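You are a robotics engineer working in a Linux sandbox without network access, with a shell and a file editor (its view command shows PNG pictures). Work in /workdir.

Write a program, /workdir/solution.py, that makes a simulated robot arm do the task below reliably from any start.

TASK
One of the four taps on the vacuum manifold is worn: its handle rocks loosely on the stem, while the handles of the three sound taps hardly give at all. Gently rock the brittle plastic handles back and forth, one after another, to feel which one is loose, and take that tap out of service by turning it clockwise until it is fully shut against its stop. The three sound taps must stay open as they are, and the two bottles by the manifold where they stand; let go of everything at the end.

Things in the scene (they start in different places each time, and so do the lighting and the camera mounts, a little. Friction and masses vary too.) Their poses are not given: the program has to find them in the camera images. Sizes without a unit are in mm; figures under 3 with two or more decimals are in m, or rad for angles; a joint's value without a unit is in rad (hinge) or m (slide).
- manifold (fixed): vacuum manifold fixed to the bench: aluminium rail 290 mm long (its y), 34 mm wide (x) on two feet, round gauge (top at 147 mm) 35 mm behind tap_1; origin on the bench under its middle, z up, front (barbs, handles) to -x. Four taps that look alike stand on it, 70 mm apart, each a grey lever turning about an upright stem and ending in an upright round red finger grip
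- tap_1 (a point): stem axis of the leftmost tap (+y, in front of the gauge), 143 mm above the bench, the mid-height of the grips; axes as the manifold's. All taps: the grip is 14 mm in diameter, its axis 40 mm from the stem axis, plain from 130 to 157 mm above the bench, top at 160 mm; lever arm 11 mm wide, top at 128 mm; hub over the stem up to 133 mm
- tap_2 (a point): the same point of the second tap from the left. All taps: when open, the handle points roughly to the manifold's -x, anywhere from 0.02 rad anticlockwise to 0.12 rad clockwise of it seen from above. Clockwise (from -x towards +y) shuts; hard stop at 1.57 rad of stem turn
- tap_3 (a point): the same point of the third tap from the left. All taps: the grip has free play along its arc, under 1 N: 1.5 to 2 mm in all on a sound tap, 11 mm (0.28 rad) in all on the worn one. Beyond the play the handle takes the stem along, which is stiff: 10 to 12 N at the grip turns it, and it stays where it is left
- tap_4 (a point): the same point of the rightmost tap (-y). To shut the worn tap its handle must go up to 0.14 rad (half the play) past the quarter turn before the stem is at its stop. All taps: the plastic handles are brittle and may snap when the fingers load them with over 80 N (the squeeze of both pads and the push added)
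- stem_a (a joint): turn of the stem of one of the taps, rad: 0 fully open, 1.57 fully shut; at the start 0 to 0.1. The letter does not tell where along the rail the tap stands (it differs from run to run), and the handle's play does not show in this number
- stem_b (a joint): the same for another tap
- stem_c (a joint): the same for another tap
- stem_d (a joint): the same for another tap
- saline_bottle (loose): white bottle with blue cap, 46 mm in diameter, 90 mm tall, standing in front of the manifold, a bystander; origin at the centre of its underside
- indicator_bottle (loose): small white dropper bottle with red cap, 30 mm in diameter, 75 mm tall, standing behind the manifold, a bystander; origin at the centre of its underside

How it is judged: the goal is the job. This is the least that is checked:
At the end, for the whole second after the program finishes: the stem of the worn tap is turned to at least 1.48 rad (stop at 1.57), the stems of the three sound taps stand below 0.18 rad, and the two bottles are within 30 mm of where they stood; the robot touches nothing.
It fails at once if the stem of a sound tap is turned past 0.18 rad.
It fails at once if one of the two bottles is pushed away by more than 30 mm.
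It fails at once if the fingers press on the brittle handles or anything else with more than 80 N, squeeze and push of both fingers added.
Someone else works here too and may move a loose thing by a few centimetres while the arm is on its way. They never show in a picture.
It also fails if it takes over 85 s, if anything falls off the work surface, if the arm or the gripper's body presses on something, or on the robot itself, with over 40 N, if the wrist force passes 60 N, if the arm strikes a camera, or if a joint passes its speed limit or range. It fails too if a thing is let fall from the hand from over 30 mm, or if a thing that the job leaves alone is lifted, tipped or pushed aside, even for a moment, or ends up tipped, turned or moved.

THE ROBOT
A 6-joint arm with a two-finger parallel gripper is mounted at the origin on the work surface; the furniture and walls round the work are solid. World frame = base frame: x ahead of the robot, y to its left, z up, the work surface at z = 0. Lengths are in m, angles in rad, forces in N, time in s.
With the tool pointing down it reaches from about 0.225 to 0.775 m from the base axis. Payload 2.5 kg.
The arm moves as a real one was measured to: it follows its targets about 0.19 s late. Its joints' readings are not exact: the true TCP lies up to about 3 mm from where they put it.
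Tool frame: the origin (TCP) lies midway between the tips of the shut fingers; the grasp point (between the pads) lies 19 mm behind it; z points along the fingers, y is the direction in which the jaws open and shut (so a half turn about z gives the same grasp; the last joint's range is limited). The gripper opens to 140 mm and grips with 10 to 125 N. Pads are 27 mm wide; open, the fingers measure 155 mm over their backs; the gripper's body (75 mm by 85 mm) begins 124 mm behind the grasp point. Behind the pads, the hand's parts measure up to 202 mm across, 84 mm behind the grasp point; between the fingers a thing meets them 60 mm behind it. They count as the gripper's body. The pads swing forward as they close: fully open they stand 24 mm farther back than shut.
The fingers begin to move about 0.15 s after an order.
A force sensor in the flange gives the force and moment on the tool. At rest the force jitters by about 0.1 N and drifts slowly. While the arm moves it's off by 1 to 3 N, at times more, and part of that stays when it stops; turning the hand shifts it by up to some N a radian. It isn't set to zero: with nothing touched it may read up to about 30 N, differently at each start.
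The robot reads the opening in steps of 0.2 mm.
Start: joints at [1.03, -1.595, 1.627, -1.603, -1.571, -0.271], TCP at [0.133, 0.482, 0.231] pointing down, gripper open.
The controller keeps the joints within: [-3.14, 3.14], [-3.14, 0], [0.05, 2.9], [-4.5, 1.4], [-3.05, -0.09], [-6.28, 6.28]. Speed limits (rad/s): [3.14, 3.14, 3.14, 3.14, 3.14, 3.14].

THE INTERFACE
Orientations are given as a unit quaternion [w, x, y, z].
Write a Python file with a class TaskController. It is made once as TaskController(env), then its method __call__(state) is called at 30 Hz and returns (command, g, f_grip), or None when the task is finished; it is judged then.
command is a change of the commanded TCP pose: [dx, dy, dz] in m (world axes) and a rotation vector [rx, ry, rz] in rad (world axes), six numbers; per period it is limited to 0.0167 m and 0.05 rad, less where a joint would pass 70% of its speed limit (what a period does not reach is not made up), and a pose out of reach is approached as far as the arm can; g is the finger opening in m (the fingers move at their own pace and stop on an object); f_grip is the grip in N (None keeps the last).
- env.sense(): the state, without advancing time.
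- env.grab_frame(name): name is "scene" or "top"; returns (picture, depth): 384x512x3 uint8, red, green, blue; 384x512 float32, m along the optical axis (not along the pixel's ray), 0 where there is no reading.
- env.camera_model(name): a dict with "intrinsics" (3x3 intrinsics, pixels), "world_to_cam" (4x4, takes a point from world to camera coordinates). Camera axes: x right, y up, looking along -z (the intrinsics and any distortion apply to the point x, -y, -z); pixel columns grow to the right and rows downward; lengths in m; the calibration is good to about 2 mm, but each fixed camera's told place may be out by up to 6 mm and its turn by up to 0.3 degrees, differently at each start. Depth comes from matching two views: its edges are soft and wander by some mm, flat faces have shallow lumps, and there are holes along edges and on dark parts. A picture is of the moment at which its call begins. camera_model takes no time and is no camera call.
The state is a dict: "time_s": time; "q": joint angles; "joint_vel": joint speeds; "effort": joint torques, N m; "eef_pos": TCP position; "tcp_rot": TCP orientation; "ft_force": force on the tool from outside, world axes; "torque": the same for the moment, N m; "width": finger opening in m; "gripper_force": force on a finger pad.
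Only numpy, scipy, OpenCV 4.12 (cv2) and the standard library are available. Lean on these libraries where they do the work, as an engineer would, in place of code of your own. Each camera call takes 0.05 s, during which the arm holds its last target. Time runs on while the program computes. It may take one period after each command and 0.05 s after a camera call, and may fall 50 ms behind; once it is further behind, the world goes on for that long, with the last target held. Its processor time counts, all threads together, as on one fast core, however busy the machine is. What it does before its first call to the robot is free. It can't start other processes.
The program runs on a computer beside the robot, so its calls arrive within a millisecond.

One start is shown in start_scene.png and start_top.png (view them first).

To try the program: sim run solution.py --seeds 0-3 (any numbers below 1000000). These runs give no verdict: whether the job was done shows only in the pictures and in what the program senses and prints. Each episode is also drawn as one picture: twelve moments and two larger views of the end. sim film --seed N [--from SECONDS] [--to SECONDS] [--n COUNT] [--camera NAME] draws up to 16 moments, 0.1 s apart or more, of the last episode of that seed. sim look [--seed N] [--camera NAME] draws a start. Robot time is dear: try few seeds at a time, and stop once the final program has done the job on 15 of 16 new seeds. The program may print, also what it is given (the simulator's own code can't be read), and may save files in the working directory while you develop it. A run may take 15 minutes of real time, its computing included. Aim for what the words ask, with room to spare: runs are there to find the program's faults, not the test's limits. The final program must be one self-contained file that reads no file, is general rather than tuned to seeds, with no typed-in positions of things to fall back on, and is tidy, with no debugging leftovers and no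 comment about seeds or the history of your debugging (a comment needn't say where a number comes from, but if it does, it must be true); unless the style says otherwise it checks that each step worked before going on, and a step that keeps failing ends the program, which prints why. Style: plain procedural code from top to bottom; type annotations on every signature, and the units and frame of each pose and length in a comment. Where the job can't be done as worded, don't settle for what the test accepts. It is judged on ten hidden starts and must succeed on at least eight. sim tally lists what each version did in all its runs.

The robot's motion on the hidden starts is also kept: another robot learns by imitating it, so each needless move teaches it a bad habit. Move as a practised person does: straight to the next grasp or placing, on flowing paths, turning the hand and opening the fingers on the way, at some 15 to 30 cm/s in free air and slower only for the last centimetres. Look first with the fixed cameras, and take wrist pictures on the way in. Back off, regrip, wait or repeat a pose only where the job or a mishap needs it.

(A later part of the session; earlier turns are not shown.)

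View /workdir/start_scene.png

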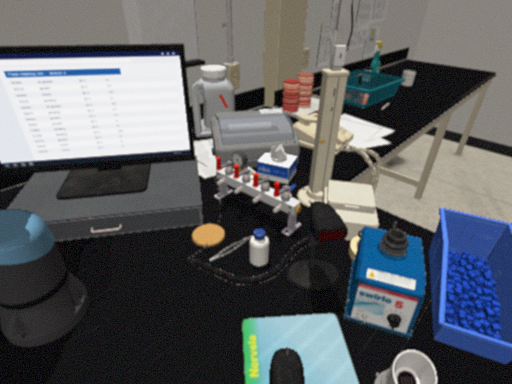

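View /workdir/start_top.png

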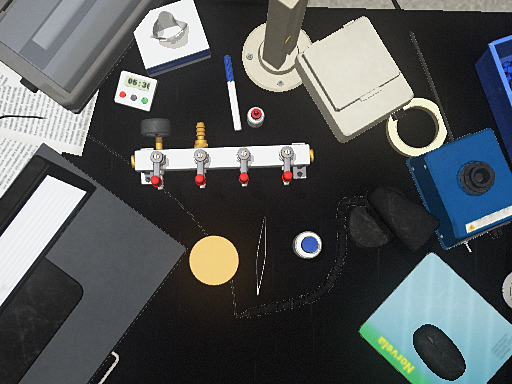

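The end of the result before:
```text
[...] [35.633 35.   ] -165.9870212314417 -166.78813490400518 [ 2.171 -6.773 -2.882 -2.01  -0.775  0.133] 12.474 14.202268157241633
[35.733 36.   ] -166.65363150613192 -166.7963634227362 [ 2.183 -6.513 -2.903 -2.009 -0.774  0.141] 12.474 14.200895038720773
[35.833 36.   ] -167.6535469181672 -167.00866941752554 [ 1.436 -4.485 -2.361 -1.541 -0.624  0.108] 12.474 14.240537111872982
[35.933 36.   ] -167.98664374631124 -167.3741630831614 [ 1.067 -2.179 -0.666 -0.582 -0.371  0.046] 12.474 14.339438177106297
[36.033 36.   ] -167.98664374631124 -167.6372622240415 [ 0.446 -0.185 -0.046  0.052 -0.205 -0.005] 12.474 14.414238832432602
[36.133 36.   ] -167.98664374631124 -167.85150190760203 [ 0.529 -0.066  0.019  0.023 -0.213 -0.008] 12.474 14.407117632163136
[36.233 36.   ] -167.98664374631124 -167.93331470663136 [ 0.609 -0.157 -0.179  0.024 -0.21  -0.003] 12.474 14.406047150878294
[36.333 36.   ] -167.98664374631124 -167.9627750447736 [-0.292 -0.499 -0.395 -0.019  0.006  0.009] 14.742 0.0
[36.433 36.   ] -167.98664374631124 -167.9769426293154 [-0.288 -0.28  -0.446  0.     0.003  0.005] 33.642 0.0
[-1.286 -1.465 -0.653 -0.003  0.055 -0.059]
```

```bash
cd /workdir; cat > solution.py <<'E'
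"""Find the worn tap of the vacuum manifold by rocking the handles, and shut it.

The fixed cameras find the four red grips. The hand, pointing down, pinches one grip
after another with its jaws along the lever, so that closing them cannot turn a stem,
and rocks it under a small force. The handle with much free play is turned to its stop.

Units: m, rad, N, s. Positions and forces are in the world (base) frame: (x, y) if they
have two numbers, (x, y, z) if three. A yaw or bearing is an angle about world z from
world x, anticlockwise seen from above; a handle's "turn" is counted clockwise.
"""
import itertools
from dataclasses import dataclass
from typing import Any, Generator, Optional

import cv2
import numpy as np
from scipy.spatial.transform import Rotation

Command = tuple[np.ndarray, float, float]
Motion = Generator[Command, None, Any]

DT = 1.0 / 30.0            # s, control period
TRIES = 3                  # attempts at a step before giving up

# The manifold
TAP_PITCH = 0.070          # m, between stems
LEVER = 0.040              # m, stem axis to grip axis
RED_HEIGHT = 0.143         # m, world z of the middle of a red grip
OPEN_TURN = 0.05           # rad, mean turn of an open handle from the manifold's -x

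# The hand
HOLD_HEIGHT = 0.139        # m, world z of the TCP on a grip: 6 mm above the hubs
HOVER_HEIGHT = 0.185       # m, world z of the TCP when passing over the grips
WIDE_OPENING = 0.048       # m, round a grip known from the cameras alone
NEAR_OPENING = 0.034       # m, round a grip once the row has been touched
HELD_WIDTH = 0.013         # m, opening read with a grip between the pads
LIGHT_GRIP = 10.0          # N, for rocking
FIRM_GRIP = 20.0           # N, for turning the stem
SENSOR_ARM = 0.32          # m, wrist moment per unit of side force at the fingertips
FINGER_GIVE = 4.5e-5       # m/N, give under side force that the joint readings miss
HAND_RADIUS = 0.11         # m, kept free round the TCP's path in transit
HAND_LENGTH = 0.27         # m above the TCP; higher up the cameras see the arm itself
KNUCKLE_HEIGHT = 0.22      # m, world z above which a hand on a grip is wide
KNUCKLE_SWEEP = 0.135      # m from a stem, needed to shut it with jaws along the lever

# Free motion
TRANSIT_SPEED = 0.28       # m/s
SHIFT_SPEED = 0.18         # m/s, between neighbouring taps
ACCELERATION = 0.6         # m/s^2
BRAKING = 0.4              # m/s^2
HEADROOM = 0.05            # m, between fingertips and what they pass over
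BUMP_FORCE = 15.0          # N, unexpected contact

# Rocking; lengths along the grip's arc
ROCK_SPEED = 0.005         # m/s
ROCK_FORCE = 2.0           # N, marks an end of the play; the stem needs 10 N to turn
ROCK_REACH = 0.0035        # m, the first stroke
LOOSE_PLAY = 0.006         # m, between a sound tap's 2 mm and the worn tap's 11 mm

# Shutting; turns are the hand's, from the manifold's -x
TURN_RATE = 0.8            # rad/s
CREEP_RATE = 0.2           # rad/s, for meeting the stop
CREEP_TURN = 1.62          # rad, slowed to CREEP_RATE by here
STOP_TURNS = (1.52, 2.05)  # rad, where the stop (handle at 1.71) may be felt
STOP_FORCE = 17.0          # N, well above the 10 to 12 N that turn the stem


class TaskError(Exception):
    """A step failed for good; the message says why."""


@dataclass
class Hand:
    """The latest robot state and what has been commanded."""
    state: dict
    pos: np.ndarray            # m, world, commanded TCP
    yaw: float                 # rad, world, commanded direction of the jaw axis
    opening: float             # m
    grip: float                # N
    free_moment: np.ndarray    # N m, world, wrist reading with nothing touched


@dataclass
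class Hold:
    """How the hand is attached to a handle."""
    stem: np.ndarray           # m, world (x, y) about which the hand swings
    twist: float               # rad, from the lever to the jaw axis


# ---------------------------------------------------------------- seeing

def unit(bearing: float) -> np.ndarray:
    """World (x, y) unit vector at a bearing (rad)."""
    return np.array([np.cos(bearing), np.sin(bearing)])


def pixel_rays(camera: dict, pixels: np.ndarray) -> tuple[np.ndarray, np.ndarray]:
    """The camera's place (m, world) and the world rays, of unit depth, of (column, row) pixels."""
    k = np.asarray(camera["intrinsics"])
    to_world = np.linalg.inv(camera["world_to_cam"])
    rays = np.column_stack([(pixels[:, 0] - k[0, 2]) / k[0, 0],
                            (k[1, 2] - pixels[:, 1]) / k[1, 1],
                            -np.ones(len(pixels))])
    return to_world[:3, 3], rays @ to_world[:3, :3].T


def red_spots(camera: dict, picture: np.ndarray) -> np.ndarray:
    """World (x, y), m, of the grip-sized red blobs, taken to be at the grips' height."""
    rgb = picture.astype(np.float32)
    redness = (rgb[..., 0] - np.maximum(rgb[..., 1], rgb[..., 2])) / (rgb[..., 0] + 25.0)
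    _, _, stats, centres = cv2.connectedComponentsWithStats((redness > 0.45).astype(np.uint8))
    area = stats[:, cv2.CC_STAT_AREA]
    origin, rays = pixel_rays(camera, centres[(area > 20) & (area < 250)])
    return (origin + rays * (RED_HEIGHT - origin[2]) / rays[:, 2:])[:, :2]


def row_offsets(grips: np.ndarray) -> np.ndarray:
    """Offsets (m, world x, y) of four grips, right to left, from an evenly spaced row."""
    along = (grips[3] - grips[0]) / np.linalg.norm(grips[3] - grips[0])
    return grips - grips.mean(axis=0) - np.outer(np.arange(4) - 1.5, along) * TAP_PITCH


def best_row(spots: np.ndarray) -> Optional[np.ndarray]:
    """The four spots (m, world x, y) that stand as the grips do, right to left, if any do."""
    spots = spots[np.argsort(spots[:, 1])]
    rows = [np.array(row) for row in itertools.combinations(spots, 4)]
    errors = [np.abs(row_offsets(row)).max() for row in rows]
    return rows[int(np.argmin(errors))] if rows and min(errors) < 0.008 else None


def blend_views(grips: np.ndarray, camera: dict, picture: np.ndarray) -> np.ndarray:
    """Average the top camera's grips (m, world x, y) with the scene camera's view of them."""
    gaps = (red_spots(camera, picture)[:, None] - grips).reshape(-1, 2)
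    gaps = gaps[np.linalg.norm(gaps, axis=1) < 0.028]
    if len(gaps) < 3:
        return grips
    gap = np.median(gaps, axis=0)
    sight = grips.mean(axis=0) - np.linalg.inv(camera["world_to_cam"])[:2, 3]
    sight /= np.linalg.norm(sight)
    in_range = sight * (gap @ sight)    # the slanting view is less sure of this part
    return grips + 0.5 * (gap - in_range) + 0.25 * in_range


def tall_points(camera: dict, depth: np.ndarray, ceiling: float) -> np.ndarray:
    """Seen points (m, world) between the knuckles' height and `ceiling` (m, world z)."""
    depth = depth[::2, ::2]
    rows, columns = np.nonzero(depth)
    origin, rays = pixel_rays(camera, 2.0 * np.column_stack([columns, rows]))
    points = origin + rays * depth[rows, columns, None]
    return points[(points[:, 2] > KNUCKLE_HEIGHT) & (points[:, 2] < ceiling)]


def look(env: Any, ceiling: float) -> tuple[np.ndarray, np.ndarray]:
    """The grips (m, world x, y; tap 4 first) and points on tall things (m, world)."""
    top, scene = env.camera_model("top"), env.camera_model("scene")
    for _ in range(TRIES):
        grips = best_row(red_spots(top, env.grab_frame("top")[0]))
        if grips is not None:
            picture, depth = env.grab_frame("scene")
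            return blend_views(grips, scene, picture), tall_points(scene, depth, ceiling)
    raise TaskError("the top camera shows no row of four red grips")


def manifold_pose(grips: np.ndarray) -> tuple[float, np.ndarray]:
    """World bearings (rad) of the manifold's x and of each lever, from grip to stem."""
    row = grips[3] - grips[0]
    heading = float(np.arctan2(-row[0], row[1]))
    turns = OPEN_TURN + row_offsets(grips) @ unit(heading + np.pi / 2) / LEVER
    return heading, heading - turns


# ---------------------------------------------------------------- moving in free air

def jaw_yaw(state: dict, near: float) -> float:
    """Measured yaw (rad, world) of the jaw axis, within a quarter turn of `near`."""
    axis = Rotation.from_quat(state["tcp_rot"], scalar_first=True).apply([0.0, 1.0, 0.0])
    return near + (np.arctan2(axis[1], axis[0]) - near + np.pi / 2) % np.pi - np.pi / 2


def step(hand: Hand, pos: np.ndarray, yaw: float) -> Motion:
    """Command a TCP position (m, world) and jaw yaw (rad, world) for one period."""
    change = np.r_[pos - hand.pos, 0.0, 0.0, yaw - hand.yaw]
    hand.pos, hand.yaw = pos, yaw
    yield change, hand.opening, hand.grip


def rounded_path(corners: list[np.ndarray], cuts: list[float]) -> np.ndarray:
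    """Points (m, world) on a polyline whose inner corners are rounded over `cuts` (m)."""
    t = np.linspace(0.0, 1.0, 30)[:, None]
    pieces = [corners[0]]
    for before, corner, after, cut in zip(corners, corners[1:], corners[2:], cuts):
        entry, leave = (corner + (end - corner) * min(0.5, cut / np.linalg.norm(end - corner))
                        for end in (before, after))
        pieces.append((1 - t) ** 2 * entry + 2 * t * (1 - t) * corner + t ** 2 * leave)
    return np.vstack(pieces + [corners[-1]])


def transit_path(start: np.ndarray, goal: np.ndarray, tall: np.ndarray) -> np.ndarray:
    """Path (m, world) from `start` over the tall things in the way and down on to `goal`."""
    above_goal = np.r_[goal[:2], HOVER_HEIGHT + HEADROOM]
    length = np.linalg.norm(goal[:2] - start[:2])
    forward = (goal[:2] - start[:2]) / length
    along = (tall[:, :2] - start[:2]) @ forward
    aside = (tall[:, :2] - start[:2]) @ [-forward[1], forward[0]]
    in_way = (along > 0.0) & (along < length) & (np.abs(aside) < HAND_RADIUS)
    if in_way.sum() < 50:
        return rounded_path([start, above_goal, goal], [0.08])
    height = np.percentile(tall[in_way, 2], 99) + HEADROOM
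    clear = min(np.percentile(along[in_way], 99) + HEADROOM, length - HEADROOM)
    corners = [start, np.r_[start[:2], height], np.r_[start[:2] + clear * forward, height],
               above_goal, goal]
    return rounded_path(corners, [0.12, 0.15, 0.08])


def travel(hand: Hand, path: np.ndarray, yaw: float, speed: float,
           turning: tuple[float, float] = (0.0, 1.0)) -> Motion:
    """Follow `path` (m, world) at `speed` (m/s), turning the jaws to `yaw` (rad, world)
    over the share `turning` of the way; ends as the lagging arm comes within 3 mm."""
    marks = np.r_[0.0, np.cumsum(np.linalg.norm(np.diff(path, axis=0), axis=1))]
    first_yaw, free_force = hand.yaw, np.array(hand.state["ft_force"])
    done, pace, waited = 0.0, 0.0, 0.0    # m, m/s, s
    while done < marks[-1] or np.linalg.norm(hand.state["eef_pos"] - path[-1]) > 0.003:
        if np.linalg.norm(hand.state["ft_force"] - free_force) > BUMP_FORCE:
            yield from step(hand, hand.pos + np.clip(hand.state["eef_pos"] - hand.pos, -0.009, 0.009), hand.yaw)
            raise TaskError("the hand met something on its way")
        waited += DT * (done == marks[-1])
        if waited > 1.5:
            raise TaskError("the arm did not reach its target")
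        pace = min(speed, pace + ACCELERATION * DT, np.sqrt(2 * BRAKING * (marks[-1] - done)))
        done = min(marks[-1], done + pace * DT)
        share = np.interp(done / marks[-1], turning, (0.0, 1.0))
        pos = np.array([np.interp(done, marks, axis) for axis in path.T])
        yield from step(hand, pos, first_yaw + share * (yaw - first_yaw))


def hop(hand: Hand, goal: np.ndarray, yaw: float) -> Motion:
    """Arch over the grips to `goal` (m, world), turning the jaws to `yaw` (rad, world)."""
    corners = [hand.pos, np.r_[hand.pos[:2], HOVER_HEIGHT], np.r_[goal[:2], HOVER_HEIGHT], goal]
    yield from travel(hand, rounded_path(corners, [0.025, 0.025]), yaw, 0.12, (0.05, 0.9))


# ---------------------------------------------------------------- handling a tap

def side_force(hand: Hand) -> np.ndarray:
    """Force on the fingertips (N, world x, y), from the wrist moment: it is steadier
    than the force reading."""
    moment = hand.state["torque"] - hand.free_moment
    return np.array([-moment[1], moment[0]]) / SENSOR_ARM


def pinch(hand: Hand) -> Motion:
    """Close the jaws lightly and centre them on what they meet; True if that is a grip."""
    hand.free_moment = np.array(hand.state["torque"])
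    hand.opening, hand.grip = 0.0, LIGHT_GRIP
    jaw_axis = unit(hand.yaw)
    calm = 0    # periods
    for _ in range(round(3.0 / DT)):
        width, force = hand.state["width"], side_force(hand) @ jaw_axis
        if width < HELD_WIDTH - 0.004:
            return False
        calm = calm + 1 if abs(width - HELD_WIDTH) < 0.002 and abs(force) < 2.0 else 0
        if calm == 3:
            return True
        shift = 0.0    # m, along the jaw axis
        if abs(force) > 1.0:
            lone_pad_gap = np.sign(force) * max(0.0, width - HELD_WIDTH) / 2 * (abs(force) > 3.0)
            error = (hand.state["eef_pos"] - hand.pos)[:2] @ jaw_axis + FINGER_GIVE * force + lone_pad_gap
            shift = np.clip(0.5 * error, -0.0015, 0.0015)
        yield from step(hand, hand.pos + np.r_[shift * jaw_axis, 0.0], hand.yaw)
    return False


def release(hand: Hand, opening: float) -> Motion:
    """Open the jaws to `opening` (m) and wait until the pads are off the grip."""
    hand.opening = opening
    for _ in range(round(1.5 / DT)):
        if hand.state["width"] > HELD_WIDTH + 0.005:
            return
        yield from step(hand, hand.pos, hand.yaw)
    raise TaskError("the jaws do not open")


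def take_grip(hand: Hand, twist: float) -> Motion:
    """Pinch the grip between the jaws, looking to either side after a miss; gives the Hold."""
    expected, sideways = hand.pos, np.r_[unit(hand.yaw + np.pi / 2), 0.0]
    for shift in (0.0, 0.016, -0.016):    # m, along the pads' width
        if shift:
            yield from release(hand, WIDE_OPENING)
            yield from travel(hand, np.array([hand.pos, expected + shift * sideways]), hand.yaw, SHIFT_SPEED)
        if (yield from pinch(hand)):
            return Hold(hand.pos[:2] + LEVER * unit(hand.yaw - twist), twist)
    raise TaskError("no grip between the jaws where the cameras showed one")


def resistance(hand: Hand, hold: Hold) -> float:
    """Force (N) with which the held handle opposes a clockwise turn."""
    bearing = jaw_yaw(hand.state, hand.yaw) - hold.twist
    return float(side_force(hand) @ unit(bearing - np.pi / 2))


def swing(hand: Hand, hold: Hold, turn: float) -> Motion:
    """Turn hand and handle clockwise about the stem by `turn` (rad) in one period. The
    stem's place is corrected as it goes, so that the lever is neither pulled nor pushed."""
    inward = unit(jaw_yaw(hand.state, hand.yaw) - hold.twist)
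    felt_stem = hand.state["eef_pos"][:2] + FINGER_GIVE * side_force(hand) + LEVER * inward
    hold.stem = hold.stem + 0.4 * inward * ((felt_stem - hold.stem) @ inward)
    yaw = hand.yaw - turn
    yield from step(hand, np.r_[hold.stem - LEVER * unit(yaw - hold.twist), HOLD_HEIGHT], yaw)


def unload(hand: Hand, hold: Hold) -> Motion:
    """Ease the hand back from the end of the play it is pressing against."""
    back = -np.sign(resistance(hand, hold))
    for _ in range(4):
        yield from swing(hand, hold, back * 0.015)


def rock(hand: Hand, hold: Hold) -> Motion:
    """Rock the held handle until both ends of its play are felt or it has proved loose;
    gives the free travel found (m, along the grip's arc)."""
    start, clockwise = hand.pos[:2], unit(hand.yaw - hold.twist + np.pi / 2)
    low = high = 0.0    # m, clockwise from `start`: the stretch found free
    ends_felt = 0
    for sense, reach in ((1.0, ROCK_REACH), (-1.0, np.inf), (1.0, np.inf)):
        for _ in range(round(2 * LOOSE_PLAY / ROCK_SPEED / DT)):
            if sense * resistance(hand, hold) > ROCK_FORCE:
                ends_felt += 1
                break
            place = (hand.state["eef_pos"][:2] - start) @ clockwise
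            low, high = min(low, place), max(high, place)
            if high - low > LOOSE_PLAY:
                return high - low
            if (hand.pos[:2] - start) @ clockwise > reach:
                break
            yield from swing(hand, hold, sense * ROCK_SPEED / LEVER * DT)
        if ends_felt == 2:
            return high - low
    raise TaskError("the handle neither moves freely nor resists")


def turn_to_stop(hand: Hand, hold: Hold, heading: float) -> Motion:
    """Turn the held handle clockwise until it resists hard, or to the end of the stop's
    range; gives the turn there (rad from the manifold's -x; `heading` is the world bearing
    of its x) and the resistance (N)."""
    rate = 0.0    # rad/s
    while True:
        turn, force = heading - (hand.yaw - hold.twist), resistance(hand, hold)
        if force > STOP_FORCE or turn > STOP_TURNS[1]:
            return turn, force
        if hand.state["width"] < HELD_WIDTH - 0.004:
            raise TaskError("the grip slipped out of the jaws")
        rate = min(rate + 2.0 * DT, np.interp(turn, (CREEP_TURN - 0.3, CREEP_TURN), (TURN_RATE, CREEP_RATE)))
        yield from swing(hand, hold, rate * DT)


def shut(hand: Hand, hold: Hold, heading: float) -> Motion:
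    """Shut the held tap against its stop; `heading` (rad, world) is the manifold's x."""
    hand.grip = FIRM_GRIP
    for _ in range(TRIES):
        turn, force = yield from turn_to_stop(hand, hold, heading)
        yield from unload(hand, hold)
        if force <= STOP_FORCE:
            raise TaskError(f"no stop felt by a turn of {turn:.2f} rad")
        if turn > STOP_TURNS[0]:
            print(f"stop felt at a turn of {turn:.2f} rad")
            return
        for _ in range(round(0.3 / DT)):
            yield from swing(hand, hold, 0.0)
    raise TaskError(f"the handle jams at a turn of {turn:.2f} rad, short of its stop")


# ---------------------------------------------------------------- the job

def find_and_shut(env: Any, hand: Hand) -> Motion:
    """Rock the handles from right to left, and shut the first that is loose."""
    grips, tall = look(env, hand.pos[2] + HAND_LENGTH)
    heading, bearings = manifold_pose(grips)

    hand.opening = WIDE_OPENING
    for index, bearing in enumerate(bearings):
        goal = np.r_[grips[index], HOLD_HEIGHT]    # m, world
        stem = grips[index] + LEVER * unit(bearing)    # m, world
        cramped = (np.linalg.norm(tall[:, :2] - stem, axis=1) < KNUCKLE_SWEEP).sum() > 5
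        twist = 0.0
        if index == 0:
            yield from travel(hand, transit_path(hand.pos, goal, tall), bearing, TRANSIT_SPEED, (0.3, 0.8))
        elif index == 3 and cramped:
            # Jaws across the lever sweep less room. Closing them may nudge the handle,
            # so this is only for the last tap, when the other three have proved sound.
            twist, hand.opening = np.pi / 2, WIDE_OPENING
            yield from hop(hand, goal, bearing + twist)
        else:
            # One grip slides out of the open jaws and the next slides in.
            yield from travel(hand, np.array([hand.pos, goal]), bearing, SHIFT_SPEED)

        hold = yield from take_grip(hand, twist)
        grips = grips + (hand.pos - goal)[:2]    # the cameras' error is common to the row
        play = yield from rock(hand, hold)
        print(f"tap {4 - index}: {1000 * play:.1f} mm of free travel, {'loose' if play > LOOSE_PLAY else 'sound'}")
        if play > LOOSE_PLAY:
            yield from shut(hand, hold, heading)
            return
        hand.opening = NEAR_OPENING
        yield from unload(hand, hold)
        yield from release(hand, NEAR_OPENING)
    raise TaskError("none of the four handles is loose")


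def let_go(hand: Hand) -> Motion:
    """Open the jaws and lift the hand clear of the taps, if it is among them."""
    if hand.pos[2] < HOVER_HEIGHT:
        yield from release(hand, NEAR_OPENING)
        yield from travel(hand, np.array([hand.pos, np.r_[hand.pos[:2], HOVER_HEIGHT + 0.015]]),
                          hand.yaw, SHIFT_SPEED)


def job(env: Any, hand: Hand) -> Motion:
    """The whole task; the hand lets go even if the work fails."""
    for part in (find_and_shut(env, hand), let_go(hand)):
        try:
            yield from part
        except TaskError as error:
            print(f"giving up: {error}")


class TaskController:
    """Feeds the robot's state to the job and hands back its commands."""

    def __init__(self, env: Any) -> None:
        state = env.sense()
        self.hand = Hand(state, np.array(state["eef_pos"]), jaw_yaw(state, 0.0),
                         state["width"], LIGHT_GRIP, np.array(state["torque"]))
        self.commands = job(env, self.hand)

    def __call__(self, state: dict) -> Optional[Command]:
        self.hand.state = state
        return next(self.commands, None)
E
cat > dev/off.py <<'E'
import sys; sys.path.insert(0,'.')
import solution as S, numpy as np, glob, cv2, time
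np.set_printoptions(precision=3,suppress=True,linewidth=200)
class Env:
    def __init__(s,f): s.d=dict(np.load(f))
    def camera_model(s,n): return dict(intrinsics=s.d[n+"_K"],world_to_cam=s.d[n+"_W"])
    def grab_frame(s,n): return s.d[n+"_rgb0"],s.d[n+"_d0"]
for f in sorted(glob.glob("dev/cap*.npz")):
    e=Env(f); t=time.process_time(); g,tall=S.look(e,.501); h,b=S.manifold_pose(g)
    p=S.transit_path(np.array([.133,.482,.231]),np.r_[g[0],.139],tall); print(time.process_time()-t,g.ravel(),h,h-b)
    for i in range(4): print("  room",np.sort(np.linalg.norm(tall[:,:2]-(g[i]+.04*S.unit(b[i])),axis=1))[[0,5,20]],end="")
    print(); print(p[[1,15,30,31,45,60,61,75,90]].ravel())
    print("min clearance fingertip-cloud",[np.sort(np.linalg.norm(tall-q,axis=1))[3].round(3).item() for q in p[::5]])
for i in range(2,26):
    im=cv2.imread(f"pics/look_{i}.png")[...,::-1]; sp=S.red_spots(e.camera_model("top"),im); r=S.best_row(sp); print(i,len(sp),np.abs(S.row_offsets(r)).max().round(4),end=" | ")
E
python3 dev/off.py
```

```text
0.031052136000000008 [ 0.467 -0.212  0.474 -0.143  0.481 -0.073  0.488 -0.003] -0.10040611007055755 [0.042 0.044 0.058 0.057]
  room [0.211 0.214 0.217]  room [0.195 0.196 0.199]  room [0.201 0.203 0.204]  room [0.155 0.157 0.16 ]
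[ 0.133  0.482  0.373  0.145  0.457  0.461  0.185  0.374  0.493  0.238  0.263  0.493  0.299  0.138  0.474  0.357  0.016  0.409  0.438 -0.153  0.28   0.459 -0.197  0.236  0.467 -0.212  0.187]
min clearance fingertip-cloud [0.072, 0.054, 0.028, 0.017, 0.037, 0.057, 0.055, 0.083, 0.099, 0.114, 0.135, 0.155, 0.175, 0.268, 0.262, 0.26, 0.258, 0.257, 0.259]
0.0334580980000001 [ 0.496 -0.168  0.489 -0.098  0.483 -0.027  0.477  0.039] 0.08800685644214266 [ 0.063  0.052  0.086 -0.001]
  room [0.178 0.18  0.183]  room [0.194 0.195 0.197]  room [0.167 0.169 0.172]  room [0.098 0.1   0.102]
[ 0.133  0.482  0.371  0.147  0.458  0.459  0.191  0.377  0.491  0.276  0.227  0.491  0.342  0.107  0.469  0.404 -0.004  0.394  0.466 -0.114  0.287  0.488 -0.153  0.238  0.496 -0.168  0.187]
min clearance fingertip-cloud [0.072, 0.092, 0.092, 0.083, 0.072, 0.06, 0.053, 0.088, 0.101, 0.116, 0.131, 0.149, 0.167, 0.247, 0.239, 0.233, 0.228, 0.227, 0.229]
0.021401728000000064 [ 0.485 -0.216  0.493 -0.147  0.501 -0.077  0.51  -0.008] -0.1196168073873888 [0.044 0.042 0.06  0.053]
  room [0.2   0.202 0.204]  room [0.182 0.184 0.185]  room [0.188 0.19  0.191]  room [0.163 0.163 0.166]
[ 0.133  0.482  0.378  0.146  0.457  0.466  0.187  0.375  0.498  0.247  0.255  0.498  0.31   0.131  0.478  0.37   0.011  0.412  0.455 -0.158  0.281  0.477 -0.201  0.236  0.485 -0.216  0.187]
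min clearance fingertip-cloud [0.071, 0.058, 0.033, 0.021, 0.037, 0.053, 0.051, 0.082, 0.099, 0.115, 0.133, 0.153, 0.172, 0.255, 0.249, 0.245, 0.242, 0.243, 0.245]
0.03606979399999988 [ 0.468 -0.229  0.467 -0.159  0.466 -0.087  0.466 -0.016] 0.00832659285438419 [0.026 0.029 0.06  0.085]
  room [0.213 0.218 0.22 ]  room [0.199 0.203 0.206]  room [0.209 0.214 0.216]  room [0.16  0.161 0.163]
[ 0.133  0.482  0.407  0.145  0.457  0.495  0.184  0.373  0.527  0.235  0.265  0.527  0.294  0.14   0.506  0.351  0.02   0.438  0.44  -0.17   0.282  0.46  -0.213  0.237  0.468 -0.229  0.187]
min clearance fingertip-cloud [0.075, 0.035, 0.022, 0.009, 0.022, 0.052, 0.088, 0.108, 0.12, 0.131, 0.144, 0.159, 0.177, 0.269, 0.263, 0.261, 0.259, 0.259, 0.261]
2 6 0.0017 | 3 6 0.0029 | 4 6 0.0019 | 5 6 0.0026 | 6 6 0.0019 | 7 6 0.0017 | 8 6 0.0028 | 9 6 0.0029 | 10 6 0.0023 | 11 6 0.0021 | 12 6 0.002 | 13 6 0.0029 | 14 6 0.001 | 15 6 0.0027 | 16 6 0.0011 | 17 6 0.0018 | 18 6 0.0019 | 19 6 0.0017 | 20 6 0.0013 | 21 6 0.0024 | 22 6 0.0024 | 23 6 0.0017 | 24 6 0.0013 | 25 6 0.0028 |
```

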